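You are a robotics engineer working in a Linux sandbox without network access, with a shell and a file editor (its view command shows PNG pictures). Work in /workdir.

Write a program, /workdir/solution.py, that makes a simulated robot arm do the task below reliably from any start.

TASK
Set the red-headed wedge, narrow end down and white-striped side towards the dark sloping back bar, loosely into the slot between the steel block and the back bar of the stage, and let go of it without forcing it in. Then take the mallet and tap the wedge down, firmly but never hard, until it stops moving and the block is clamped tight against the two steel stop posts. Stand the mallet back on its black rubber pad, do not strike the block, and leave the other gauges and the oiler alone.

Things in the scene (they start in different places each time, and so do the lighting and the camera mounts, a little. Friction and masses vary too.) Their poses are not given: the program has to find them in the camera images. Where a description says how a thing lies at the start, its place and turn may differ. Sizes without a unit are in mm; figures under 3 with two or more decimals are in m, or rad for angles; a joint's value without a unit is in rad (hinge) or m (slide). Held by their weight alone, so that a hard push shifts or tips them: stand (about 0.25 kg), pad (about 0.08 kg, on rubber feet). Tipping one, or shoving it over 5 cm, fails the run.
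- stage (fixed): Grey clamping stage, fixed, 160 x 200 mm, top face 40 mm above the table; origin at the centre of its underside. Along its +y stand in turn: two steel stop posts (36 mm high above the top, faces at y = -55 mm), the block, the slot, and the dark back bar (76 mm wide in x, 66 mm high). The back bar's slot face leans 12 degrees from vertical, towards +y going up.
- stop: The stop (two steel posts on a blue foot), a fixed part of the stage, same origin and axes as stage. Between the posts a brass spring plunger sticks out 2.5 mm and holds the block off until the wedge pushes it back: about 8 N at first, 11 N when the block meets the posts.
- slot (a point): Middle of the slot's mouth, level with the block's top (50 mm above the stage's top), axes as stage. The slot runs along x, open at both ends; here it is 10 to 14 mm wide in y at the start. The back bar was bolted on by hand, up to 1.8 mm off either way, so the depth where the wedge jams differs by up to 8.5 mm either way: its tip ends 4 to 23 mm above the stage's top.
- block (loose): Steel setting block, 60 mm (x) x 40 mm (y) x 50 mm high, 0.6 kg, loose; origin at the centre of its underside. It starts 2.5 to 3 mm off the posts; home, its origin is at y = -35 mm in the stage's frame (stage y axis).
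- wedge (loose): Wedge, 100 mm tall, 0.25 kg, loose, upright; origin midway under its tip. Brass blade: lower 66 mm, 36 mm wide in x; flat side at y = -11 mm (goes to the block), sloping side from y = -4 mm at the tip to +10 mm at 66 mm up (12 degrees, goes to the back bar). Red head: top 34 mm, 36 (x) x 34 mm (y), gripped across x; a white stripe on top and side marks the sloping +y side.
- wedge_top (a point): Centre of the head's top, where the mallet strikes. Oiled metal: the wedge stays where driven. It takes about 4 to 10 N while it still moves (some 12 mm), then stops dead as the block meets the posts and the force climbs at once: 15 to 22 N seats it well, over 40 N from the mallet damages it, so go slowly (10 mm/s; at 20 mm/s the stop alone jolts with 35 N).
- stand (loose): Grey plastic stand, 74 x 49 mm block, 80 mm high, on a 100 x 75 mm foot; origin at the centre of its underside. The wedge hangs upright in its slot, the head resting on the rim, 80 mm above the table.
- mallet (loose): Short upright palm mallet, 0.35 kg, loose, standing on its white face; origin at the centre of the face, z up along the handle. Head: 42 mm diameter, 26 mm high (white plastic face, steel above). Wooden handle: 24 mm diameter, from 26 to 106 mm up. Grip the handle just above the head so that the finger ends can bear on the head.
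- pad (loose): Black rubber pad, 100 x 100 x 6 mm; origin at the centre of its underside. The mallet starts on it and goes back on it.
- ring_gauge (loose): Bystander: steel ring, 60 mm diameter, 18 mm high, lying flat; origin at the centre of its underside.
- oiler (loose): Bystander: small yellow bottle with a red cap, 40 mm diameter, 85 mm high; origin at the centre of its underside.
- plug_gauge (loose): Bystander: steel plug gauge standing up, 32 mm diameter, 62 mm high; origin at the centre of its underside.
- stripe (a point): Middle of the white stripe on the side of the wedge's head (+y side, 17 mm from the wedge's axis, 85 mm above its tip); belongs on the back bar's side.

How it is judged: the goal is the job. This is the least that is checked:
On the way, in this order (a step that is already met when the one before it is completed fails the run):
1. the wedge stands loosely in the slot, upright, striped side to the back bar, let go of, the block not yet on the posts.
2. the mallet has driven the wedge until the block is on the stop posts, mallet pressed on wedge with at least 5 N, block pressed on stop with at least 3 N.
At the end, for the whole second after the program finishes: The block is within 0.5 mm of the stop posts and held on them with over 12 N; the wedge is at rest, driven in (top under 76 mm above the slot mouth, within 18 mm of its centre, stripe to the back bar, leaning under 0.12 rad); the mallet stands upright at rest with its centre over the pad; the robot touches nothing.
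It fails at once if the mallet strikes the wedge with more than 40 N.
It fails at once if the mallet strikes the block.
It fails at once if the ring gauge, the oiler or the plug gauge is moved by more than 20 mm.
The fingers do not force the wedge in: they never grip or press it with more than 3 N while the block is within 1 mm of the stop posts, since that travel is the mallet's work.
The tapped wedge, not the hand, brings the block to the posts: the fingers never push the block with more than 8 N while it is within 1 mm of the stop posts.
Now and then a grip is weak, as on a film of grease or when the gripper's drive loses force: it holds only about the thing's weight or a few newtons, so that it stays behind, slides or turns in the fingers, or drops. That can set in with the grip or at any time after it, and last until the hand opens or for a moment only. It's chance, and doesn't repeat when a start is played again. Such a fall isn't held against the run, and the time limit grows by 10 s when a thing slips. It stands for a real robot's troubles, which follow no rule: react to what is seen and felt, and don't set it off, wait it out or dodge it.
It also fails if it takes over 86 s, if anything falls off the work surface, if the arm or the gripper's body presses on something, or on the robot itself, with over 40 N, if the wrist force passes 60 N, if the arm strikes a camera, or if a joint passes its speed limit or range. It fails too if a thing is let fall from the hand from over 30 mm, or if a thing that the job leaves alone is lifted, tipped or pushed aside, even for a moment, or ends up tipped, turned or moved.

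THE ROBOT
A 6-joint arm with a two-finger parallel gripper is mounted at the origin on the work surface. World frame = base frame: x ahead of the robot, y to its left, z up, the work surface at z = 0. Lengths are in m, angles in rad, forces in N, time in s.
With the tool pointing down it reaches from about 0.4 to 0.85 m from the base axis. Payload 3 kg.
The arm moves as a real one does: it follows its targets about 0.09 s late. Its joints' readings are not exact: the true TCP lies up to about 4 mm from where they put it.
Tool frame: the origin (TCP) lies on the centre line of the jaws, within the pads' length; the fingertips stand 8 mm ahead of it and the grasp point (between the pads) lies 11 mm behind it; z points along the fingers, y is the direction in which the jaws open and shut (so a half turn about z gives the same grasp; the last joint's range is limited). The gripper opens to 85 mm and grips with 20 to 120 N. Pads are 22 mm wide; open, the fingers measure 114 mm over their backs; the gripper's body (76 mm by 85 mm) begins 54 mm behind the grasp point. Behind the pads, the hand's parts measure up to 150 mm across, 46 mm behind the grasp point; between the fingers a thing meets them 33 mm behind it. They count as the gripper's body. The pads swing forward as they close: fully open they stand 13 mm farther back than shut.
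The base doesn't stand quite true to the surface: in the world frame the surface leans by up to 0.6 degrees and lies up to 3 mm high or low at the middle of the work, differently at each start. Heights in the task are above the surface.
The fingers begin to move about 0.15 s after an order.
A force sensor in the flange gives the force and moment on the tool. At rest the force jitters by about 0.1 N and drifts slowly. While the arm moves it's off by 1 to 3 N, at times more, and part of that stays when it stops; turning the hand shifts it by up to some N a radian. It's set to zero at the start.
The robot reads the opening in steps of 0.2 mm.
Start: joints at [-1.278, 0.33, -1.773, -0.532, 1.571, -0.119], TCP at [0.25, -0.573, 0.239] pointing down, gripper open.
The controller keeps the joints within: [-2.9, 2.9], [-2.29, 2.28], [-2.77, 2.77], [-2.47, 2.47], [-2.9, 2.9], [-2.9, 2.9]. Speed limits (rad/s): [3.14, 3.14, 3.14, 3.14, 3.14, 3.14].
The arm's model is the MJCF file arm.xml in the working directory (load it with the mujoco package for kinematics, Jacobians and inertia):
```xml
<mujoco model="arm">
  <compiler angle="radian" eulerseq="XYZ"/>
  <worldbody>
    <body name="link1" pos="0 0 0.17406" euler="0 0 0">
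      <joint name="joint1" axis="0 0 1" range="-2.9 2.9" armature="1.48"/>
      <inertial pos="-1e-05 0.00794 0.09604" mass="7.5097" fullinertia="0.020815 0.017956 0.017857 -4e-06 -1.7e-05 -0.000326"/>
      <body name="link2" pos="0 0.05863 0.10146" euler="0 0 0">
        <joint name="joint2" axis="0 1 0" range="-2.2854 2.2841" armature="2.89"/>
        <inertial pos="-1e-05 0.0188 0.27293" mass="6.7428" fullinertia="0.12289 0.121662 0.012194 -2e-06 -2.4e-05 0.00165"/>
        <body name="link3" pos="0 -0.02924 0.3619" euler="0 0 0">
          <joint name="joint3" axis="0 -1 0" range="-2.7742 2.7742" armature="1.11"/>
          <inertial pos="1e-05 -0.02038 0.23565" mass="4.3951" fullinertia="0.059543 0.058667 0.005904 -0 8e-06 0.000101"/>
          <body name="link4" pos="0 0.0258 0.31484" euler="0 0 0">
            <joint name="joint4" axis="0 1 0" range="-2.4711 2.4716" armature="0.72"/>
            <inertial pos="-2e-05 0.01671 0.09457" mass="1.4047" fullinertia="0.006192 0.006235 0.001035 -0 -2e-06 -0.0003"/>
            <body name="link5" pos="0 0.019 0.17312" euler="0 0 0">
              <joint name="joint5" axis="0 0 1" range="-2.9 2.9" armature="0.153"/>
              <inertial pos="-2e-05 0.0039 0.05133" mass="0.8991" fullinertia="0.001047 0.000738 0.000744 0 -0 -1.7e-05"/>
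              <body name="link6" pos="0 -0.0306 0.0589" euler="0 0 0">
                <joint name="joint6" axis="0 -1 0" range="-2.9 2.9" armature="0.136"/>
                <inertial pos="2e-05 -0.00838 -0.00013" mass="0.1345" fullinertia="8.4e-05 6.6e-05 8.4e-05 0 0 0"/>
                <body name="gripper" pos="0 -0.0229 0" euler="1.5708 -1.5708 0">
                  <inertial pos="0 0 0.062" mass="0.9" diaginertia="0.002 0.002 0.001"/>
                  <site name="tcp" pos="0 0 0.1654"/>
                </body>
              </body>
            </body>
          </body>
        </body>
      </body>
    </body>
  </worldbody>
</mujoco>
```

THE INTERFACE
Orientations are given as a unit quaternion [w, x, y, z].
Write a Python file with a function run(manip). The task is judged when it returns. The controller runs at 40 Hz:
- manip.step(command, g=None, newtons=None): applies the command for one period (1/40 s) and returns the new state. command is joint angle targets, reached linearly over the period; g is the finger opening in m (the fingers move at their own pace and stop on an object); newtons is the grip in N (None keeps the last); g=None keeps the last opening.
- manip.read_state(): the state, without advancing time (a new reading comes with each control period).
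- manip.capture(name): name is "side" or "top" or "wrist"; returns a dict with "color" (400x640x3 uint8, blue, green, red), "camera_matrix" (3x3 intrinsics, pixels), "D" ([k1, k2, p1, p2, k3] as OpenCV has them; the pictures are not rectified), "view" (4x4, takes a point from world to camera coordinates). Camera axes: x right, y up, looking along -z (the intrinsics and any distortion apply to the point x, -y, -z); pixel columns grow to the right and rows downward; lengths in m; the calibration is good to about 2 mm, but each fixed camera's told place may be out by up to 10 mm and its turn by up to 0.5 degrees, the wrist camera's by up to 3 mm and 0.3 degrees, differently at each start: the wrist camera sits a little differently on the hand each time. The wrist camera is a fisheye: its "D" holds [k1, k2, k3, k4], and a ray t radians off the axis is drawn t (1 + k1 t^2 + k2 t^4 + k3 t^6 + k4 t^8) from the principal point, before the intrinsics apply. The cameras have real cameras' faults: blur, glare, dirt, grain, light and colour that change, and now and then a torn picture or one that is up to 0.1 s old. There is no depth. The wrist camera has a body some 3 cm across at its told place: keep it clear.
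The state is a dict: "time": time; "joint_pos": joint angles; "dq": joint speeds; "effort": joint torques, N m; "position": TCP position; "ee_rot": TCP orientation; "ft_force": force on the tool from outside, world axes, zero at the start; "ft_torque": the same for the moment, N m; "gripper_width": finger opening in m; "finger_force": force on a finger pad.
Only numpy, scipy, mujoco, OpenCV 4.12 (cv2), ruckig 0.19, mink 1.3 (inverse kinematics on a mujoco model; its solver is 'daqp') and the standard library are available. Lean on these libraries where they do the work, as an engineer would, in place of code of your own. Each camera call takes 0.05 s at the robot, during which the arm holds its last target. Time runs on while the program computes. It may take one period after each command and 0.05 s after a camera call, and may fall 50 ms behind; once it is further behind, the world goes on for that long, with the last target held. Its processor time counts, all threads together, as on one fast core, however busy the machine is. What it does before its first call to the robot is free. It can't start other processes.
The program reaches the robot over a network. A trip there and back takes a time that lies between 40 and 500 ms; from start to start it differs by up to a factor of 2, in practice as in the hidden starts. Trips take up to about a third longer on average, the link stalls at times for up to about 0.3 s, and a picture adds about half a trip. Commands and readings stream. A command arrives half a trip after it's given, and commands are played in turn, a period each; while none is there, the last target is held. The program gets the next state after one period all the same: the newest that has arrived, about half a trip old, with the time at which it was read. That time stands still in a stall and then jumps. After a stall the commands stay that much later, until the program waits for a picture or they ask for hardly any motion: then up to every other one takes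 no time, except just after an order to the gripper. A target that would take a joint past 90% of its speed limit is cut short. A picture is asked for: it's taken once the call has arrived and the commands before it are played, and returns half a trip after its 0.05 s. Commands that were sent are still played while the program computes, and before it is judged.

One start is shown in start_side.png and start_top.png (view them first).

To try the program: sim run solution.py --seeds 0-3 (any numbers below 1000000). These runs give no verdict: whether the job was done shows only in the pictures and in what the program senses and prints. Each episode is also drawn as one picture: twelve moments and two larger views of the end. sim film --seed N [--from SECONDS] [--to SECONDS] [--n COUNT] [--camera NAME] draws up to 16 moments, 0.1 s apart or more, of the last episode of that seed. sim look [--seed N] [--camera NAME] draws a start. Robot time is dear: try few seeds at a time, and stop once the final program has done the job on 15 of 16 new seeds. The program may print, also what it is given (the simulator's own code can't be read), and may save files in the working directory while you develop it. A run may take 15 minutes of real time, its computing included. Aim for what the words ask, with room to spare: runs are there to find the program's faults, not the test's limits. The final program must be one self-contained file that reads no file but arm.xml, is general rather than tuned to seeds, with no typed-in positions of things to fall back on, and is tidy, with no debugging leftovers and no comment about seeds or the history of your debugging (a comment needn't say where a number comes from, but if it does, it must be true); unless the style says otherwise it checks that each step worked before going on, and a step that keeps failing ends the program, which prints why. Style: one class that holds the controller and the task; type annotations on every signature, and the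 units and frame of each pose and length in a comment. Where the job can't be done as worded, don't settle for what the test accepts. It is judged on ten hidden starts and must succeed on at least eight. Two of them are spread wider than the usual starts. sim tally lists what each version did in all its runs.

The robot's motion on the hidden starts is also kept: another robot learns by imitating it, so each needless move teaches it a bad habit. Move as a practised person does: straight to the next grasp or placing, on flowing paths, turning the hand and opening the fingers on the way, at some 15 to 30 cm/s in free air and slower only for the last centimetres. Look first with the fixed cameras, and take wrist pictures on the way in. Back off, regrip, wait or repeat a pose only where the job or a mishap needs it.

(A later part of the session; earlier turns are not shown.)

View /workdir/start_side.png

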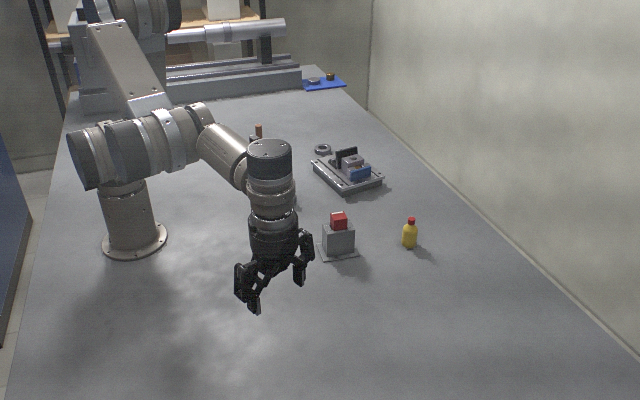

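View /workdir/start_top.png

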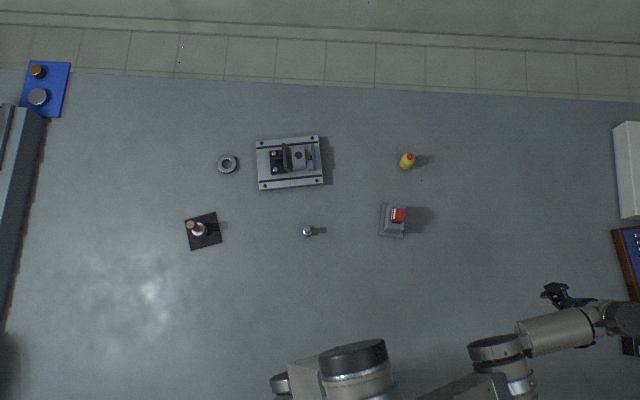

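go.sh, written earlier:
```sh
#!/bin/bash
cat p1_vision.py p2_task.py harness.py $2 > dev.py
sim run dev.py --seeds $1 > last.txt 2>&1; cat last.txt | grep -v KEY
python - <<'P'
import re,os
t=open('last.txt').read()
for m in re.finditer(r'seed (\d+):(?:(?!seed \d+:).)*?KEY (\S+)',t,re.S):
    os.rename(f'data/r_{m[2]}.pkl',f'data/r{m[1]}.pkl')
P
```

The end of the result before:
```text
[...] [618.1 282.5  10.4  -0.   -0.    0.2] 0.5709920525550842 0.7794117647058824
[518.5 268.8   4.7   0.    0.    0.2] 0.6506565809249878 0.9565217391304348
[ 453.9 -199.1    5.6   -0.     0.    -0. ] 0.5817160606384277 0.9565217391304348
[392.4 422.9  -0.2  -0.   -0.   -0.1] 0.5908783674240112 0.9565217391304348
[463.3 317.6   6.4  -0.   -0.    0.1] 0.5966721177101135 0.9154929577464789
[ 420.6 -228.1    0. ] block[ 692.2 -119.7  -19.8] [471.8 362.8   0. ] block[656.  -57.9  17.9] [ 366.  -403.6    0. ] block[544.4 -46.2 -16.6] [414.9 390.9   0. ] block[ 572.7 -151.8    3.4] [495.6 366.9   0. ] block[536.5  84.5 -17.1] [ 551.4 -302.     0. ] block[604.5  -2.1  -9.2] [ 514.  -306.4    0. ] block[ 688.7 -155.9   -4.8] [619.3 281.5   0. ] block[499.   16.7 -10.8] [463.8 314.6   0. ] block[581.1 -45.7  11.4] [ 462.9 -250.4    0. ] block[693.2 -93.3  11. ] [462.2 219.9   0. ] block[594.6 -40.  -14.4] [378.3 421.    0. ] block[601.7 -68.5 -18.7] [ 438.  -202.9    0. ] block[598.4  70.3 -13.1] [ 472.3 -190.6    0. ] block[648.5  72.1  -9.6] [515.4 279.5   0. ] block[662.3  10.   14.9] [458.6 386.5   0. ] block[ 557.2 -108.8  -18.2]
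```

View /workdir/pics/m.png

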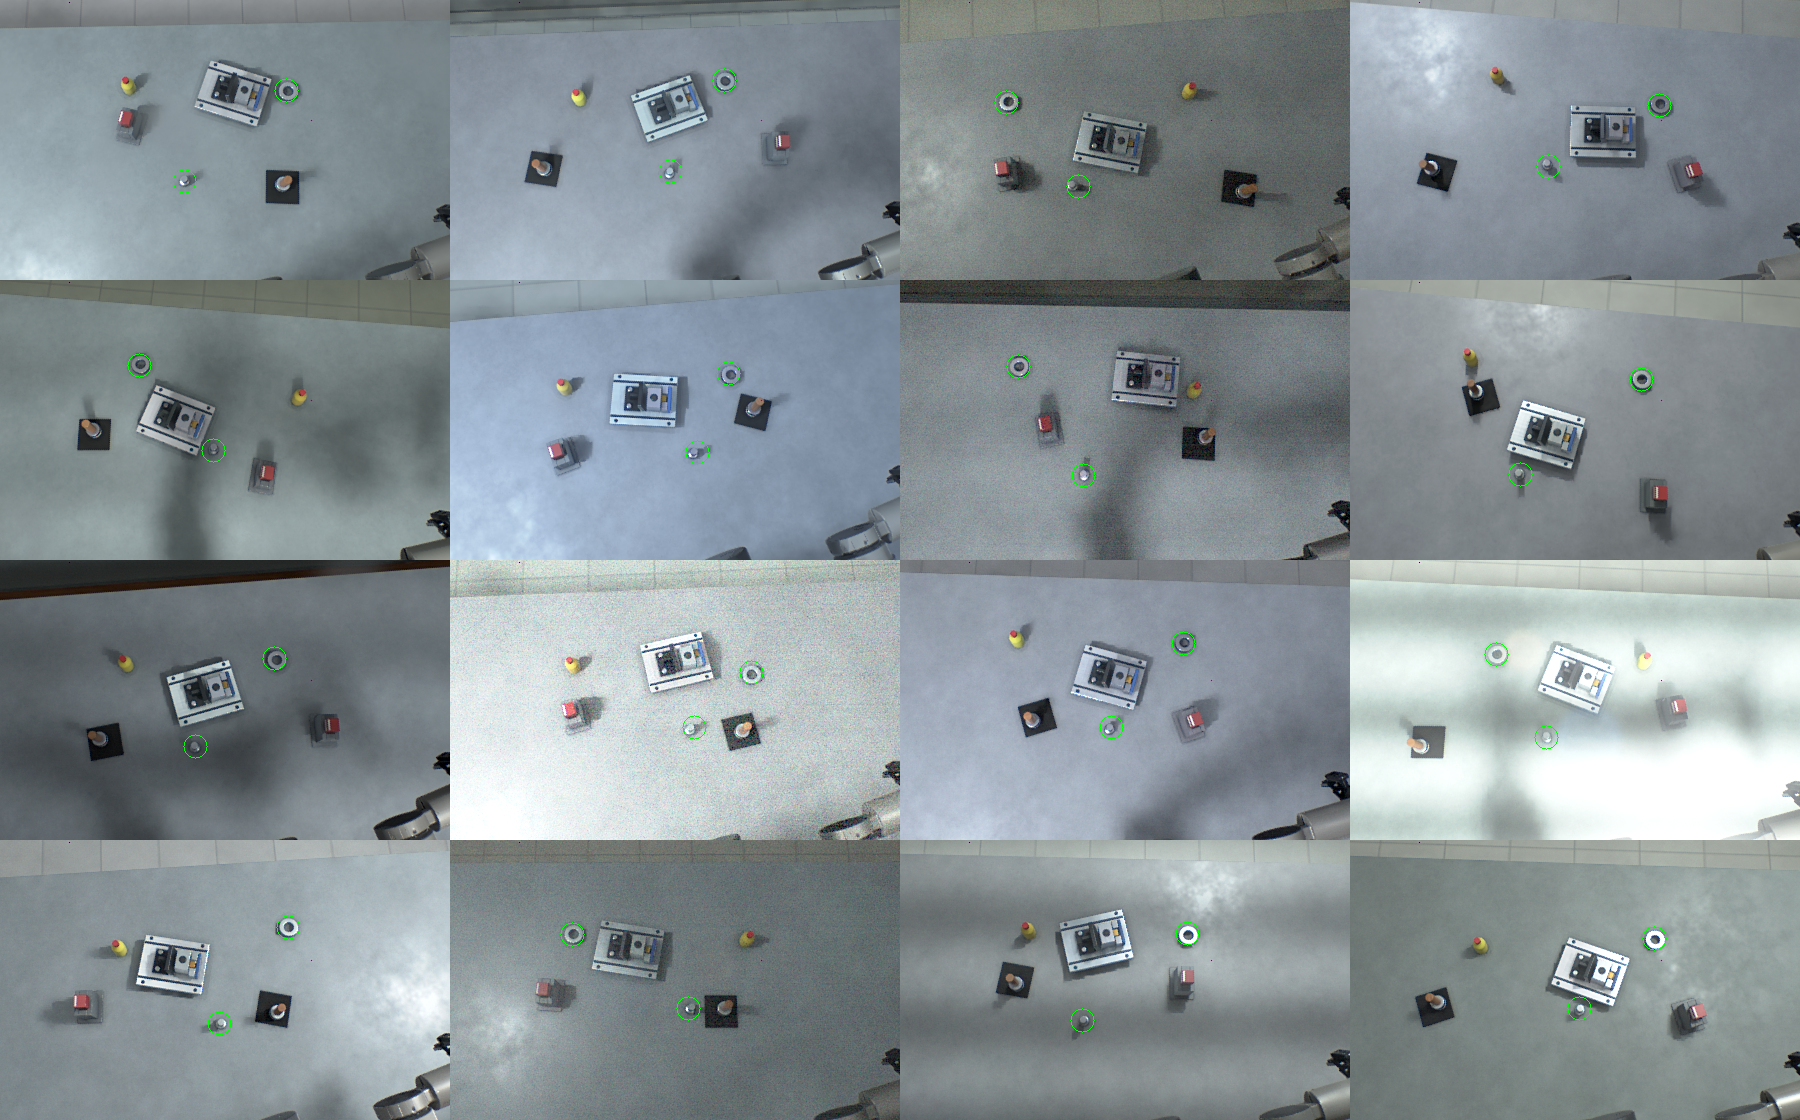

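```bash
cd /workdir; F='drawn\|DBG pad\|DBG slot'; ./go.sh 15 flip.py | grep -v "$F" | cut -c1-170; ./go.sh 1,16,17 dw.py | grep -v "$F" | cut -c1-170;  (echo "_WHAT='mallet';_NTH=2;_WHEN=(.7,1.6);_SALT=0"; cat drop_t.py) > dm.py; ./go.sh 18,19 dm.py | grep -v "$F" | cut -c1-170
```

```text
seed 15: ran (32.17 s, 0.43 s of it while the program computed)
  peaks (forces smoothed over 0.04 s; joint_speed as a share of its limit): {'wrist_N': 21.3, 'joint_speed': 0.42}
  printed:
    DBG choose 3 2 7.76 [array([  0.,   0., 110.]), array([ 0.,  0., 72.])]
    DBG fits wedge [(array([ 439. , -388.3,   12.1,    0. ,    0. ,   17.3]), 0.66, 0.94)]
    DBG grip wedge [-2.2 -0.6  0.3  0.1  0.   0. ] 0.47 [-2.3 -0.4  0.3  0.3  0.   0. ] 0.5
    DBG grip wedge [-2.2 -0.6  0.3  0.1  0.   0. ] 0.47 [-2.4  9.1 -4.4  7.9  0.   0. ] 0.58
    DBG insert tip 75.5 give -1.6 [ 0.02 -5.99  5.57]
    DBG fits wedge [(array([561. , -84.7,  79.2,  -0.8,   0. , -19.5]), 0.55, 0.68)]
    DBG choose 576 6 4.31 [array([ 39.,  22., 120.]), array([ 39.,  22., 120.])]
    DBG fits mallet [(array([455.8, 375.1,   8.2,   0. ,   0.1,  -0.2]), 0.62, 1.0)]
    DBG choose 12 1 0.0 [array([ 39.,  22., 120.])]
    DBG grip mallet [-1.1 -2.4 -0.4 -1.3 -0.7  0. ] 0.73 [-0.7 -2.9  1.5 -1.  -0.5  0. ] 0.74
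    DBG touch -6.6
    The wedge slid 11.5 mm under 8 N; the last tap, of 24 N, moved it 0.4 mm.
    DBG choose 12 1 0.0 [array([ 40.,  23., 120.])]
    DBG grip mallet [-0.6 -0.4 -1.4 -0.  -0.  -0. ] 0.71 [ 0.2 -1.2 -0.5 -0.2 -0.2 -0. ] 0.71
    DBG fits mallet [(array([453.1, 382.1,   8.6,   0.1,   0.1,  -0.1]), 0.63, 1.0)]
    Done: the wedge is driven home and the mallet is back on its pad.
1 run
seed 1: ran (17.8 s, 0.75 s of it while the program computed)
  peaks (forces smoothed over 0.04 s; joint_speed as a share of its limit): {'wrist_N': 4.28, 'joint_speed': 0.57}
  printed:
    DBG choose 4 2 0.77 [array([  0.,  -0., -91.]), array([ -0.,   0., -72.])]
    DBG fits wedge [(array([ 520.4, -364.2,   13.1,   -0. ,   -0. ,   -2.4]), 0.63, 0.89)]
    DROP in 45
    6.2 s: trying to set the wedge: the wedge slipped out of the fingers
    DBG fits wedge [(array([660.5, -25.5,  66. ,  -0.1,   0. ,  17.2]), 0.23, 0.41)]
    DBG fits wedge [(array([ 664.9,  -61.9,   59.7, -136.1,   89. ,   72.2]), 0.43, 0.56), (array([ 523.3, -137.4,   33.5,  -71. ,    2.5,  -61.3]), 0.42, 0.57), (array([
    DBG fits wedge [(array([ 587.8,  -56.8,   36.2,  -72.6,   -0.2, -128.7]), 0.48, 0.17)]
    DBG fits wedge [(array([ 531.4, -176.3,   30.8,  -68.7,   -0.3,  -44.8]), 0.47, 0.69), (array([ 521.7, -169.4,   53.7,   18. ,   87.1,   56.2]), 0.4, 0.53)]
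    DBG choose 8 5 6.38 [array([  -6.,    6., -135.]), array([ 57.,  18., -73.])]
    DBG fits wedge [(array([ 524.9, -144.7,   29.3,  -68.2,    0.2,  -59.2]), 0.26, 0.47)]
    DBG grip wedge [-1.7  0.2 -0.5  0.1  0.  -0. ] 0.28 [  4.2   1.3 -15.5   0.1  -0.    0. ] 0.23
    DBG grip wedge [-1.7  0.2 -0.5  0.1  0.  -0. ] 0.28 [ 3.4 24.7 -0.1 14.4 -0.  -0. ] 0.31
    15.9 s: trying to set the wedge: cannot make out the wedge in the fingers
    DBG grip wedge [-2.   0.3 -0.6  0.2  0.  -0. ] 0.27 [  4.    1.8 -15.3   0.1  -0.   -0. ] 0.21
    DBG grip wedge [-2.   0.3 -0.6  0.2  0.  -0. ] 0.27 [ 2.5 24.8  0.1 14.4 -0.  -0. ] 0.33
    16.0 s: trying to set the wedge: cannot make out the wedge in the fingers
    DBG grip wedge [-2.2  0.4 -0.6  0.2  0.  -0. ] 0.28 [  3.9   1.7 -15.1   0.   -0.   -0. ] 0.23
    DBG grip wedge [-2.2  0.4 -0.6  0.2  0.  -0. ] 0.28 [  4.  -15.3  -4.5 -10.3   0.    0. ] 0.36
    16.1 s: trying to set the wedge: cannot make out the wedge in the fingers
    DBG grip wedge [-2.2  0.3 -0.6  0.2  0.  -0. ] 0.27 [  3.8   1.5 -15.    0.   -0.   -0. ] 0.24
    DBG grip wedge [-2.2  0.3 -0.6  0.2  0.  -0. ] 0.27 [  3.8 -15.4  -4.5 -10.4   0.    0. ] 0.36
    16.3 s: trying to set the wedge: cannot make out the wedge in the fingers
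    DBG grip wedge [-1.8  0.1 -0.7  0.1  0.  -0. ] 0.28 [  3.9   1.4 -14.9  -0.1  -0.   -0. ] 0.24
    DBG grip wedge [-1.8  0.1 -0.7  0.1  0.  -0. ] 0.28 [ 3.2 24.9  0.  14.5 -0.  -0. ] 0.31
    16.4 s: trying to set the wedge: cannot make out the wedge in the fingers
    Stopped: could not set the wedge.
seed 16: ran (53.8 s, 0.92 s of it while the program computed)
  peaks (forces smoothed over 0.04 s; joint_speed as a share of its limit): {'wrist_N': 18.64, 'joint_speed': 0.58}
  printed:
    DBG choose 4 2 0.52 [array([  0.,   0., -66.]), array([ -0.,   0., -96.])]
    DBG fits wedge [(array([596.6, 247.5,  16. ,   0. ,  -0. ,  21.8]), 0.63, 0.91)]
    DROP in 32
    7.6 s: trying to set the wedge: the wedge slipped out of the fingers
    DBG fits wedge [(array([724.5, -35.3,  62.2,   0. ,  -0. ,  -8.7]), 0.2, 0.28)]
    DBG fits wedge [(array([640.5, 179.6,   9.5,  83.8,   0.4,  25.1]), 0.5, 0.84), (array([ 641.8,  176.1,   -3.6,  -73.2,   -1. , -155. ]), 0.42, 0.81)]
    DBG choose 8 11 15.93 [array([ 21.,  10., 115.]), array([-60.,   7.,  83.])]
    DBG fits wedge [(array([640.2, 177.5,  10.6,  85.5,   0.5,  24.9]), 0.6, 0.92), (array([ 640.6,  178.1,    6.5,  -83.7,   -0. , -155.4]), 0.48, 0.74)]
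    12.2 s: trying to set the wedge: seen from nearby, the wedge leaves no room for this grip
    DBG choose 8 10 inf None
    DBG choose 8 4 9.86 [array([ -4.,  -1., -65.]), array([ 1., -4., 15.])]
    DBG fits wedge [(array([640.8, 180.3,  10.9,  84. ,   0.7,  24.8]), 0.45, 0.81), (array([ 637.6,  187. ,   11.6,  -87. ,    0.3, -155.6]), 0.35, 0.59)]
    21.0 s: trying to set the wedge: the fallen wedge had to be laid down better first
    DBG fits wedge [(array([688.2, -48.5,  62.9,  -0.3,   0. ,  -7.5]), 0.22, 0.42)]
    DBG fits wedge [(array([499.2, -20.2,  10.3,  84.2,   0. , 106.1]), 0.61, 0.92), (array([504.6, -18.6,  -4. , -71.1,   0.3, -73.7]), 0.54, 0.91)]
    DBG choose 8 6 8.6 [array([-7., 23., 16.]), array([-60.,   7., -97.])]
    DBG fits wedge [(array([496.6, -19. ,  13. ,  84.5,   0.5, 105.4]), 0.46, 0.78)]
    DBG grip wedge [0.6 1.4 0.5 1.4 0.  0. ] 0.65 [-0.1  2.5  2.8  0.6  0.   0. ] 0.6
    DBG grip wedge [0.6 1.4 0.5 1.4 0.  0. ] 0.65 [0.6 6.7 0.5 4.4 0.  0. ] 0.65
    DBG insert tip 72.2 give -1.1 [-0.68 -7.21  6.78]
    DBG fits wedge [(array([703.5, -40.4,  70.2,   0.2,  -0.1,  -6.9]), 0.47, 0.92)]
    DBG choose 576 3 3.81 [array([-45.,  -0., -90.]), array([-45.,  -0., -90.])]
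    DBG fits mallet [(array([ 559.7, -221.9,    9.5,   -0. ,    0. ,    0.2]), 0.58, 0.91)]
    DBG choose 12 1 0.0 [array([-45.,   0., -90.])]
    DBG grip mallet [ 0.4 -1.6 -1.2 -0.3 -0.   0. ] 0.64 [ 0.9 -2.1 -3.2  0.3 -0.   0. ] 0.64
    DBG grip mallet [ 0.4 -1.6 -1.2 -0.3 -0.   0. ] 0.64 [ 2.   7.7 -8.1  8.7  0.   0. ] 0.69
    DBG touch -3.8
    The wedge slid 14.3 mm under 6 N; the last tap, of 22 N, moved it 0.1 mm.
    DBG choose 12 1 0.07 [array([-45.,   0., -90.])]
    DBG grip mallet [ 0.1 -0.6 -0.4  0.5 -0.  -0. ] 0.53 [-0.  -0.6 -0.4  0.4  0.  -0. ] 0.54
    DBG grip mallet [ 0.1 -0.6 -0.4  0.5 -0.  -0. ] 0.53 [ 1.2  8.9 -5.1  8.7  0.  -0. ] 0.68
    DBG fits mallet [(array([ 559.1, -219.6,   10. ,   -0.1,   -0. ,    0.1]), 0.57, 0.86)]
    Done: the wedge is driven home and the mallet is back on its pad.
seed 17: ran (8.77 s, 0.61 s of it while the program computed)
  peaks (forces smoothed over 0.04 s; joint_speed as a share of its limit): {'wrist_N': 4.09, 'joint_speed': 0.4}
  printed:
    DBG choose 4 2 1.14 [array([  -0.,   -0., -113.]), array([ -0.,   0., -95.])]
    DBG fits wedge [(array([ 354.9, -312.2,   14.1,   -0. ,   -0. ,  -22. ]), 0.69, 0.91)]
    DROP in 49
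    5.9 s: trying to set the wedge: the wedge slipped out of the fingers
    DBG fits wedge [(array([516. , -59.7,  68.7,  -0.1,  -0. ,  -8.9]), 0.27, 0.38)]
    DBG fits wedge [(array([ 417.5, -109.5,   16.1,   87.3,    1.6, -172.8]), 0.58, 0.87), (array([ 405.5, -110.5,   19. ,  -82.1,   85. ,    7.7]), 0.47, 0.64), (array([
    DBG choose 8 8 inf None
    DBG choose 2 2 inf None
    7.0 s: trying to set the wedge: there is no room for the hand
    DBG choose 8 8 inf None
    DBG choose 2 2 inf None
    7.0 s: trying to set the wedge: there is no room for the hand
    DBG choose 8 8 inf None
    DBG choose 2 2 inf None
    7.0 s: trying to set the wedge: there is no room for the hand
    DBG choose 8 8 inf None
    DBG choose 2 2 inf None
    7.0 s: trying to set the wedge: there is no room for the hand
    DBG choose 8 8 inf None
    DBG choose 2 2 inf None
    7.0 s: trying to set the wedge: there is no room for the hand
    Stopped: could not set the wedge.
3 run
seed 18: ran (39.38 s, 0.53 s of it while the program computed)
  peaks (forces smoothed over 0.04 s; joint_speed as a share of its limit): {'wrist_N': 19.18, 'joint_speed': 0.55}
  printed:
    DBG choose 4 2 0.95 [array([  -0.,   -0., -114.]), array([  -0.,    0., -107.])]
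    DBG fits wedge [(array([ 557.1, -343.9,   14.4,    0. ,   -0. ,  -24.1]), 0.4, 0.76)]
    DBG grip wedge [-0.   0.9  0.  -0.1 -0.  -0. ] 0.78 [-0.1  0.9 -0.1 -0.1 -0.  -0. ] 0.78
    DBG insert tip 59.0 give 0.0 [ 0.14 -1.12  3.63]
    DBG fits wedge [(array([636. , -49.4,  64.3,  -0.1,  -0.1, -18.4]), 0.41, 0.89)]
    DBG choose 576 2 3.96 [array([ -39.,   22., -120.]), array([ -39.,   22., -120.])]
    DBG fits mallet [(array([558.1, 244.9,   9.4,  -0.1,  -0. ,  -0. ]), 0.51, 0.86)]
    DBG choose 12 1 0.0 [array([ -39.,   23., -120.])]
    DBG grip mallet [-1.6 -0.1 -1.1  0.2 -0.1 -0. ] 0.64 [-1.5  0.1 -0.7  0.2 -0.1 -0. ] 0.65
    DBG grip mallet [-1.6 -0.1 -1.1  0.2 -0.1 -0. ] 0.64 [ 8.1 13.4 -6.7 12.  -6.9 -0.7] 0.64
    DBG touch -0.5
    The wedge slid 11.5 mm under 6 N; the last tap, of 21 N, moved it 0.0 mm.
    DBG choose 12 1 0.0 [array([ -39.,   23., -120.])]
    DROP in 28
    25.0 s: trying to put the mallet back: the mallet slipped out of the fingers
    DBG fits mallet [(array([630.2, -30.1, 154.4,   0.1,  -0.2,  -0.2]), 0.13, 0.25)]
    DBG fits mallet [(array([608.4, 136. ,  21.7,  95.4,  -0.2, 160.4]), 0.54, 1.0)]
    DBG choose 72 13 10.05 [array([-33.,  12.,  70.]), array([ 30.,  52., 150.])]
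    DBG fits mallet [(array([603.2, 121.3,  22.2,  96.1,  -0.1, 160.3]), 0.38, 0.77)]
    DBG choose 12 5 1.8 [array([ 46.,  39., 130.])]
    DBG grip mallet [ 0.6  0.7 -0.9 -0.1 -0.  -0. ] 0.48 [ 0.6  0.6 -1.3  0.1  0.  -0. ] 0.48
    DBG grip mallet [ 0.6  0.7 -0.9 -0.1 -0.  -0. ] 0.48 [ 1.4 12.6 -4.5 13.5 -0.1 -0. ] 0.42
    DBG fits mallet [(array([ 561.2,  243.5,    9.1,   -0.1,    0. , -139.9]), 0.52, 0.91)]
    Done: the wedge is driven home and the mallet is back on its pad.
seed 19: ran (42.15 s, 0.72 s of it while the program computed)
  peaks (forces smoothed over 0.04 s; joint_speed as a share of its limit): {'wrist_N': 20.2, 'joint_speed': 0.77}
  printed:
    DBG choose 4 2 0.72 [array([ -0.,   0., -88.]), array([   0.,   -0., -107.])]
    DBG fits wedge [(array([ 354.9, -285.1,   12.5,    0. ,    0. ,    4.8]), 0.63, 0.92)]
    DBG grip wedge [ 1.7  1.1 -1.4  0.7  0.  -0. ] 0.72 [ 1.8  1.5 -3.   0.4  0.  -0. ] 0.83
    DBG insert tip 62.3 give -0.7 [-0.1  -8.29  7.04]
    DBG fits wedge [(array([480.5,  42. ,  54.6,   0.1,   0. , -19.3]), 0.57, 0.87), (array([479.2,  38.4,  39.3,  -0.1,   0.1, 161.5]), 0.43, 0.62)]
    DBG choose 576 3 3.98 [array([-45.,  -0., -90.]), array([-45.,  -0., -90.])]
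    DBG fits mallet [(array([367.4, 363. ,   8.4,  -0. ,  -0. ,  -0.5]), 0.54, 0.83)]
    DBG choose 12 1 0.0 [array([-45.,  -0., -90.])]
    DBG grip mallet [ 0.3 -1.4 -1.6 -0.8  0.  -0. ] 0.48 [ 2.  -3.2 -6.6  0.   0.  -0. ] 0.62
    DBG grip mallet [ 2.  -3.2 -6.6  0.   0.  -0. ] 0.62 [  3.    8.4 -10.4   8.9   0.1   0. ] 0.69
    DBG touch -9.9
    The wedge slid 17.2 mm under 8 N; the last tap, of 23 N, moved it 0.1 mm.
    DBG choose 12 1 0.0 [array([-45.,  -0., -90.])]
    DROP in 35
    26.8 s: trying to put the mallet back: the mallet slipped out of the fingers
    DBG fits mallet [(array([377.2, 341. ,   8.3,   0.1,   0. ,  -0.1]), 0.29, 0.4)]
    DBG fits mallet [(array([ 398.6,  282.3,   20.8,   93.8,   -0.3, -163.4]), 0.54, 0.97)]
    DBG choose 72 30 inf None
    DBG choose 10 4 10.31 [array([ -4.,  -1., -73.]), array([  -4.,    1., -110.])]
    DBG fits mallet [(array([ 399.7,  282.5,   21.3,   92.6,    0.4, -162.8]), 0.66, 0.98)]
    34.9 s: trying to put the mallet back: the fallen mallet had to be laid down better first
    DBG fits mallet [(array([458.9,  48. , 144.7,   0. ,  -0.1,  -0. ]), 0.05, 0.01)]
    DBG fits mallet [(array([457.5, 385.2,  21.9,  96.5,  -0.3, 158.6]), 0.59, 0.96), (array([478. , 440.7,  -0.1,  -0.2,  -0.1,   0.1]), 0.45, 0.64)]
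    DBG choose 72 5 8.41 [array([-48.,  19.,  69.]), array([ 39.,  22., 120.])]
    DBG fits mallet [(array([452.3, 377.6,  23.4,  96.6,  -0.2, 159.3]), 0.26, 0.51)]
    40.6 s: trying to put the mallet back: seen from nearby, the mallet leaves no room for this grip
    DBG choose 72 6 inf None
    DBG choose 26 2 inf None
    40.6 s: trying to put the mallet back: there is no room for the hand
    DBG choose 72 6 inf None
    DBG choose 26 2 inf None
    40.6 s: trying to put the mallet back: there is no room for the hand
    DBG choose 72 6 inf None
    DBG choose 26 2 inf None
    40.6 s: trying to put the mallet back: there is no room for the hand
    Stopped: could not put the mallet back.
2 run
```

```bash
cd /workdir && wc -l p1_vision.py p2_motion.py p3_task.py && cat p1_vision.py
```

```bash
cd /workdir && cat p2_motion.py; sed -n 1,330p p3_task.py
```

```bash
cd /workdir && sed -n 331,700p p3_task.py
```

```bash
cd /workdir && sed -n '701,$p' p3_task.py; cat go.sh harness.py
```

```text
  349 p1_vision.py
  100 p2_motion.py
  727 p3_task.py
 1176 total
"""Set a wedge into the slot of a clamping stage and tap it home with a mallet.

Units are m, rad, N and s unless a comment says otherwise. A pose is a 4x4 matrix that takes points
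from a thing's own frame (as the task defines it) to the world frame, unless a comment names another.
"""
from __future__ import annotations

import itertools
from collections import deque
from typing import Any, Iterator, Sequence

import cv2
import mink
import mujoco
import numpy as np
import ruckig
from scipy.spatial import ConvexHull
from scipy.spatial.transform import Rotation

cv2.setNumThreads(1)

Array = np.ndarray
Vector = Sequence[float] | Array
Picture = dict[str, Any]                     # what capture() returns, plus "tones" and "eye"
Solid = tuple[Array, Array, Array]           # convex body: corners (m), face planes (m), paint
Outline = tuple[Array, Array, Array, Array]  # edge points (m), tangents, tone contrast, solid index

MM = 1e-3
UP = np.array([0.0, 0.0, 1.0])


# ---------------------------------------------------------------------------------- geometry

def pose(position: Vector = (0, 0, 0), rotvec: Vector = (0, 0, 0)) -> Array:
    """Pose from a position (m) and a rotation vector (rad), both in the parent frame."""
    matrix = np.eye(4)
    matrix[:3, :3] = cv2.Rodrigues(np.array(rotvec, float))[0]
    matrix[:3, 3] = position
    return matrix


def apply(frame: Array, points: Vector) -> Array:
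    """Points (m) given in `frame`, expressed in its parent frame."""
    return np.asarray(points) @ frame[:3, :3].T + frame[:3, 3]


def shifted(frame: Array, offset: Vector) -> Array:
    """The pose moved by an offset (m, parent frame)."""
    return pose(offset) @ frame


def unit(vectors: Array) -> Array:
    return vectors / (np.linalg.norm(vectors, axis=-1, keepdims=True) + 1e-12)


def angle_between(a: Array, b: Array) -> float:
    """Angle (rad) between two unit vectors."""
    return float(np.arccos(np.clip(a @ b, -1, 1)))


# ------------------------------------------------------------------------------- part models
# Shapes are written in mm in each part's own frame. A paint is a place in tone space: lightness,
# red minus green, green minus blue. Only differences between neighbouring paints are used.
# The wedge's head, the handle and the pad are drawn a little undersize, as they appear in the pictures.

DARK, DIM, GREY, STEEL, WHITE = (0.05, 0, 0), (0.28, 0, 0), (0.5, 0, 0), (0.6, 0, 0), (1.1, 0, 0)
RED, LIT_RED = (0.4, 0.6, 0), (0.55, 1.1, 0)
BRASS, WOOD = (0.5, 0.45, 0.7), (0.5, 0.7, 0.5)
BLUE, YELLOW = (0.5, -0.4, -0.7), (0.5, 0.1, 1.0)
UNKNOWN = (np.nan, np.nan, np.nan)           # hides what is behind it and offers no edges


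def hull(corners_mm: Sequence[Vector], paint: Vector) -> Solid:
    corners = np.array(corners_mm, float) * MM
    return corners, np.unique(ConvexHull(corners).equations.round(7), axis=0), np.array(paint, float)


def box(x_mm: Vector, y_mm: Vector, z_mm: Vector, paint: Vector) -> Solid:
    return hull(list(itertools.product(x_mm, y_mm, z_mm)), paint)


def prism(x_mm: Vector, section_yz_mm: Sequence[Vector], paint: Vector) -> Solid:
    return hull([(x, y, z) for x in x_mm for y, z in section_yz_mm], paint)


def rod(x_mm: float, y_mm: float, radius_mm: float, z_mm: Vector, paint: Vector) -> Solid:
    turns = np.linspace(0, 2 * np.pi, 20 if radius_mm > 8 else 10, endpoint=False)
    return hull([(x_mm + radius_mm * np.cos(a), y_mm + radius_mm * np.sin(a), z)
                 for a in turns for z in z_mm], paint)


def placed(solids: Sequence[Solid], frame: Array) -> list[Solid]:
    """The solids of a part whose pose is `frame`, in that pose's parent frame."""
    inverse = np.linalg.inv(frame)
    return [(apply(frame, corners), planes @ inverse, paint) for corners, planes, paint in solids]


def masked(solids: Sequence[Solid], paint: Vector = UNKNOWN) -> list[Solid]:
    """The same solids painted over."""
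    return [(corners, planes, np.array(paint, float)) for corners, planes, _ in solids]


def distances(points: Array, solids: Sequence[Solid]) -> Array:
    """A lower bound on the distance (m) from each point to the nearest solid, all in one frame."""
    each = [(points @ planes[:, :3].T + planes[:, 3]).max(axis=1) for _, planes, _ in solids]
    return np.min([np.full(len(points), np.inf), *each], axis=0)


STAGE = [
    box((-80, 80), (-100, 100), (28, 40), STEEL),
    *[box((x - 4, x + 4), (-99.5, 99.5), (39, 40.2), DARK) for x in (-55, 55)],             # grooves
    *[rod(x, y, 6, (39, 40.2), DARK) for x in (-70, 70) for y in (-80, 80)],            # bolt holes
    box((-35, 35), (-81, -73), (40, 76), BLUE),
    *[box(x, (-73, -55), (40, 76), STEEL) for x in ((-35, -13), (13, 35))],             # posts
    box((-10, 10), (-71, -53), (52, 66), BRASS),                                        # plunger
]
BLOCK = [box((-30, 30), (-20, 20), (0, 50), STEEL), rod(0, 0, 12, (49, 50.2), DARK)]
BACK_BAR = [                                                                            # stage frame
    prism((-38, 38), [(-10.9, 40), (3.1, 106), (13.1, 104), (-0.7, 40)], DARK),
    box((-38, 38), (-2, 59), (40, 48), DARK),
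    *[rod(x, 45, 7, (48, 54), WHITE) for x in (-26, 26)],
]
WEDGE = [
    prism((-18, 18), [(-11, 0), (-4, 0), (10, 66), (-11, 66)], BRASS),
    box((-17.7, 17.7), (-16.7, 16.7), (66, 100), RED),
    box((-16, 16), (11, 16), (99, 100.2), WHITE),
    box((-16, 16), (16, 17.2), (79, 91), WHITE),
]
UPRIGHT_WEDGE = [*WEDGE, box((-17.7, 17.7), (-16.7, 16.7), (99.9, 100.1), LIT_RED)]
# Seen nearly edge-on, the wedge's sides mirror their surroundings and only its top keeps its colour.
WEDGE_FROM_ABOVE = [*masked(WEDGE[:2], GREY), WEDGE[2], UPRIGHT_WEDGE[-1]]
STAND = [box((-37, 37), (-24.5, 24.5), (-20, 66), GREY)]                                # wedge frame
MALLET = [rod(0, 0, 20.8, (0, 25.8), DIM), rod(0, 0, 21, (25.8, 26), STEEL), rod(0, 0, 11.7, (26, 106), WOOD)]
LYING_MALLET = [rod(0, 0, 21, (0, 8), WHITE), rod(0, 0, 21, (8, 26), STEEL), MALLET[-1]]
PAD = [box((-49.6, 49.6), (-49.6, 49.6), (0, 6), DARK)]
OILER = [rod(0, 0, 20, (0, 62), YELLOW), rod(0, 0, 10, (70, 85), RED)]


def hand_solids(opening: float) -> list[Solid]:
    """A slightly oversize gripper (tool frame) at a finger opening (m), to mask the wrist picture."""
    face = opening / MM / 2
    tip = 9.0 - fingertip_setback(opening) / MM
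    solids = [hull([(x, y, z) for z, half in ((-130, 39), (-102, 39), (-78, 21))
                    for x in (-half, half) for y in (-40, 40)], UNKNOWN)]
    for side in (-1, 1):
        solids.append(box((-13, 13), (side * (face - 1), side * (face + 10)), (tip - 40, tip + 1), UNKNOWN))
        solids.append(prism((-20, 20), [(side * 6, -94), (side * 20, -100), (side * face, tip - 42),
                                        (side * (face + 14), tip - 42)], UNKNOWN))
        solids.append(prism((-14, 14), [(side * (face + 5), tip - 36), (side * (face + 34), tip - 46),
                                        (side * (face + 40), -98), (side * 20, -98)], UNKNOWN))
    return solids


def fingertip_setback(opening: float) -> float:
    """How far (m) the pads stand behind their shut place, along tool z, at an opening (m)."""
    link = 0.0575
    return link - float(np.sqrt(link ** 2 - (opening / 2 - 0.0057) ** 2))


# ------------------------------------------------------------------------------------ vision

ON_TABLE = (0.01, 0.01, 1e-4, 1e-4, 1e-4, 0.1)   # doubt (m, rad; see fit) in the pose of a thing that stands level
ANY_REST = (0.01, 0.01, 0.003, 0.06, 0.06, 0.1)  # and of one that has fallen over


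def prepare(picture: Picture) -> Picture:
    """Add the white-balanced tone image and the camera's position (m, world) to a capture."""
    color = picture["color"].astype(np.float32)
    sample = color[60:260:4, 170:470:4].reshape(-1, 3)
    lightness = sample.sum(axis=1)
    grey = np.median(sample[lightness >= np.percentile(lightness, 30)], axis=0) + 1
    mix = np.array([[1 / 3, 1 / 3, 1 / 3], [0, -1, 1], [-1, 1, 0]]) / grey
    tones = cv2.GaussianBlur(cv2.transform(color, mix), (0, 0), 0.6)
    return {**picture, "tones": tones, "eye": np.linalg.inv(picture["view"])[:3, 3]}


def project(picture: Picture, points: Array) -> Array:
    """Pixels (column, row) of points (m, world)."""
    local = (apply(picture["view"], points) * (1, -1, -1)).reshape(-1, 1, 3)
    local[..., 2] = np.maximum(local[..., 2], 1e-3)
    lens, zero = np.asarray(picture["D"], float), np.zeros(3)
    if len(lens) == 4:
        pixels = cv2.fisheye.distortPoints(local[..., :2] / local[..., 2:], picture["camera_matrix"], lens)
    else:
        pixels = cv2.projectPoints(local, zero, zero, picture["camera_matrix"], lens)[0]
    return pixels.reshape(*np.shape(points)[:-1], 2)


def tones_at(picture: Picture, pixels: Array) -> Array:
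    """Interpolated tones at an (n, m, 2) array of pixels."""
    return cv2.remap(picture["tones"], pixels.astype(np.float32), None, cv2.INTER_LINEAR,
                     borderMode=cv2.BORDER_REPLICATE)


def first_hits(solids: Sequence[Solid], eye: Array, through: Array) -> Array:
    """Index of the first solid on each ray from `eye` through a point (m, world); -1 for none."""
    planes = np.vstack([solid[1] for solid in solids]).astype(np.float32)
    starts = np.cumsum([0] + [len(solid[1]) for solid in solids[:-1]])
    slope = planes[:, :3] @ (through - eye).astype(np.float32).T + np.float32(1e-12)
    crossing = -(planes[:, :3] @ eye + planes[:, 3]).astype(np.float32)[:, None] / slope
    entry = np.maximum.reduceat(np.where(slope < 0, crossing, 0), starts)
    leave = np.minimum.reduceat(np.where(slope > 0, crossing, np.inf), starts)
    entry[entry >= leave] = np.inf
    return np.where(np.isfinite(entry.min(axis=0)), entry.argmin(axis=0), -1)


def outline(picture: Picture, part: Sequence[Solid], frame: Array, others: Sequence[Solid]) -> Outline:
    """Sample the part's visible edges between unlike paints, in the part's frame.

    `frame` is the part's pose; `others` (world frame) hide it or form its background.
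    """
    solids, eye = placed(part, frame), picture["eye"]
    sight = frame[:3, 3] - eye
    pixel = np.linalg.norm(sight) / picture["camera_matrix"][0, 0]   # m per pixel at the part
    ahead = unit(sight)
    across = unit(np.cross(ahead, picture["view"][1, :3]))
    axes = np.array([across, np.cross(ahead, across), ahead])
    begin, end, owner = [], [], []
    for index, (corners, _, _) in enumerate(solids):
        local = (corners - eye) @ axes.T
        ring = cv2.convexHull((local[:, :2] / local[:, 2:]).astype(np.float32), returnPoints=False)[:, 0]
        begin.append(corners[ring])
        end.append(corners[np.roll(ring, -1)])
        owner.append(np.full(len(ring), index))
    begin, end, owner = np.vstack(begin), np.vstack(end), np.concatenate(owner)
    seen_length = np.linalg.norm(np.cross(end - begin, unit(begin - eye)), axis=1)
    counts = np.ceil(seen_length / (2.0 * pixel)).astype(int)
    edge = np.repeat(np.arange(len(counts)), counts)
    along = (np.arange(len(edge)) - (np.cumsum(counts) - counts)[edge] + 0.5) / counts[edge]
    points = begin[edge] + along[:, None] * (end - begin)[edge]
    tangents, owner = unit(end - begin)[edge], owner[edge]
    outward = unit(np.cross(tangents, points - eye)) * pixel
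    scene = [*solids, *others]
    paints = np.array([solid[2] for solid in scene] + [GREY])
    inner, outer = first_hits(scene, eye, np.vstack([points - 0.5 * outward, points + outward])).reshape(2, -1)
    contrast = paints[owner] - paints[outer]
    keep = (inner == owner) & (np.linalg.norm(np.nan_to_num(contrast), axis=1) > 0.3)
    return (apply(np.linalg.inv(frame), points[keep]), tangents[keep] @ frame[:3, :3],
            unit(contrast[keep]), owner[keep])


def edge_pixels(picture: Picture, edges: Outline, frame: Array) -> tuple[Array, Array]:
    """Pixels of the edge samples at a pose, and their outward normals in the picture."""
    pixels, onward = project(picture, apply(frame, np.array([edges[0], edges[0] + MM * edges[1]])))
    return pixels, unit(onward - pixels)[:, ::-1] * (1, -1)


def edge_strength(picture: Picture, edges: Outline, pixels: Array, normals: Array) -> Array:
    """Tone step of the expected kind across each sample (rows) at several trial pixels (columns)."""
    reach = normals[:, None]
    step = tones_at(picture, pixels - reach) - tones_at(picture, pixels + reach)
    return (step @ edges[2][:, :, None].astype(np.float32))[..., 0]


def search(picture: Picture, part: Sequence[Solid], guesses: Sequence[Array], reach: float,
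           others: Sequence[Solid] = ()) -> tuple[Array, float]:
    """Slide each guessed pose up to `reach` (m) in world x and y; the best pose and its score (0..1)."""
    best, best_score, basis, edges = guesses[0], -1.0, None, None
    for guess in guesses:
        if basis is None or np.abs(guess - basis)[:3, :3].max() > 0.4 or np.abs(guess - basis)[:3, 3].max() > 0.1:
            basis, edges = guess, outline(picture, part, guess, others)
            stride = len(edges[0]) // 120 + 1
            edges = tuple(column[::stride] for column in edges)
        if len(edges[0]) < 10:
            continue
        pixels, normals = edge_pixels(picture, edges, guess)
        points = apply(guess, edges[0])
        slid = project(picture, points + MM * np.eye(3)[:2, None])
        gain = ((slid - pixels) / MM).transpose(1, 0, 2)              # pixels per m of x and y
        steps = np.linspace(-reach, reach, 2 * int(np.ceil(reach * np.abs(gain).max(axis=2).mean() / 1.5)) + 1)
        offsets = np.array(np.meshgrid(steps, steps)).reshape(2, -1).T
        strength = edge_strength(picture, edges, pixels[:, None] + offsets @ gain, normals)
        scores = (strength / (np.abs(strength) + 0.1)).mean(axis=0)
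        if scores.max() > best_score:
            best, best_score = shifted(guess, (*offsets[scores.argmax()], 0)), float(scores.max())
    return best, best_score


def fit(picture: Picture, part: Sequence[Solid], start: Array, spread: Vector, others: Sequence[Solid] = (),
        axes: Array = np.eye(4)) -> tuple[Array, float]:
    """Refine a pose on the picture's edges; returns it and the share of its outline that was found.

    `spread` is the doubt in `start`: three lengths (m) along and three angles (rad) about the
    directions of the pose `axes`, turning about the middle of the part.
    """
    pivot = axes.copy()
    pivot[:3, 3] = apply(start, np.mean([solid[0].mean(axis=0) for solid in part], axis=0))
    local = np.linalg.inv(pivot) @ start
    spread, change, found = np.asarray(spread, float), np.zeros(6), 0.0

    def moved(by: Array) -> Array:
        return pivot @ pose(by[:3] * spread[:3], by[3:] * spread[3:]) @ local

    for window, resample in ((4.0, True), (3.0, False), (2.0, True), (2.0, False)):   # pixels
        if resample:
            edges = outline(picture, part, moved(change), others)
        if len(edges[0]) < 10:
            return start, 0.0
        pixels, normals = edge_pixels(picture, edges, moved(change))
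        trials = np.arange(-window, window + 0.1, 0.25)
        line = pixels[:, None] + trials[:, None] * normals[:, None]
        beside = normals[:, None, ::-1] * (1, -1)
        strength = sum(edge_strength(picture, edges, line + k * beside, normals) for k in (-1, 0, 1)) / 3
        peak = (strength * np.exp(-0.3 * (trials / window) ** 2)).argmax(axis=1)
        height = np.maximum(strength[np.arange(len(peak)), peak], 0) * (peak > 0) * (peak < len(trials) - 1)
        crest = np.maximum(strength - 0.7 * height[:, None], 0) * (np.abs(trials - trials[peak, None]) < 1.3)
        error = crest @ trials / (crest.sum(axis=1) + 1e-9)
        nudged = project(picture, np.array([apply(moved(change + 0.01 * e), edges[0]) for e in np.eye(6)]))
        jacobian = ((nudged - pixels) * normals).sum(axis=2).T / 0.01
        update = np.zeros(6)
        for _ in range(4):
            miss = error - jacobian @ update
            weight = height / (height + 0.06) / (1 + (miss / (0.25 * window)) ** 2)
            update = np.linalg.solve(jacobian.T * weight @ jacobian + np.eye(6),
                                     jacobian.T @ (weight * error) - change)
        change += update
        found = float(np.mean((np.abs(error - jacobian @ update) < 1.0) & (height > 0.035)))
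    return moved(change), found


def turned(frame: Array, centre: Vector, yaws: Vector) -> list[Array]:
    """The pose turned by each yaw (rad) about the vertical through `centre` (m, its own frame)."""
    point = apply(frame, centre)
    return [pose(point, yaw * UP) @ shifted(frame, -point) for yaw in yaws]


def ground_map(picture: Picture, height: float) -> tuple[Array, Array]:
    """The work area resampled on a level plane (height in m): grid points (m, world) and tones."""
    x, y = np.meshgrid(np.arange(0.24, 0.92, 0.004), np.arange(-0.64, 0.64, 0.004), indexing="ij")
    grid = np.dstack([x, y, np.full_like(x, height)])
    coarse = project(picture, grid[::3, ::3]).astype(np.float32)
    rows, columns = np.indices(x.shape, dtype=np.float32) / 3
    pixels = cv2.remap(coarse, columns, rows, cv2.INTER_LINEAR, borderMode=cv2.BORDER_REPLICATE)
    return grid, tones_at(picture, pixels)


def peaks(grid: Array, response: Array, count: int) -> list[Array]:
    """The strongest separate maxima (m, world) of a response on a ground map, within the arm's reach."""
    radius = np.linalg.norm(grid[..., :2], axis=2)
    is_peak = (response >= cv2.dilate(response, np.ones((15, 15)))) & (radius > 0.33) & (radius < 0.93)
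    return list(grid[is_peak][np.argsort(-response[is_peak])[:count]])


def spots(picture: Picture, paint: Vector, height: float, size: float, count: int) -> list[Array]:
    """Likeliest places (m, world) of a patch of paint of some size (m) at a height (m)."""
    grid, tones = ground_map(picture, height)
    match = tones @ unit(np.subtract(paint, GREY)).astype(np.float32)
    sigma = size / 0.004 / 3
    return peaks(grid, cv2.GaussianBlur(match, (0, 0), sigma) - cv2.GaussianBlur(match, (0, 0), 2.5 * sigma), count)
```

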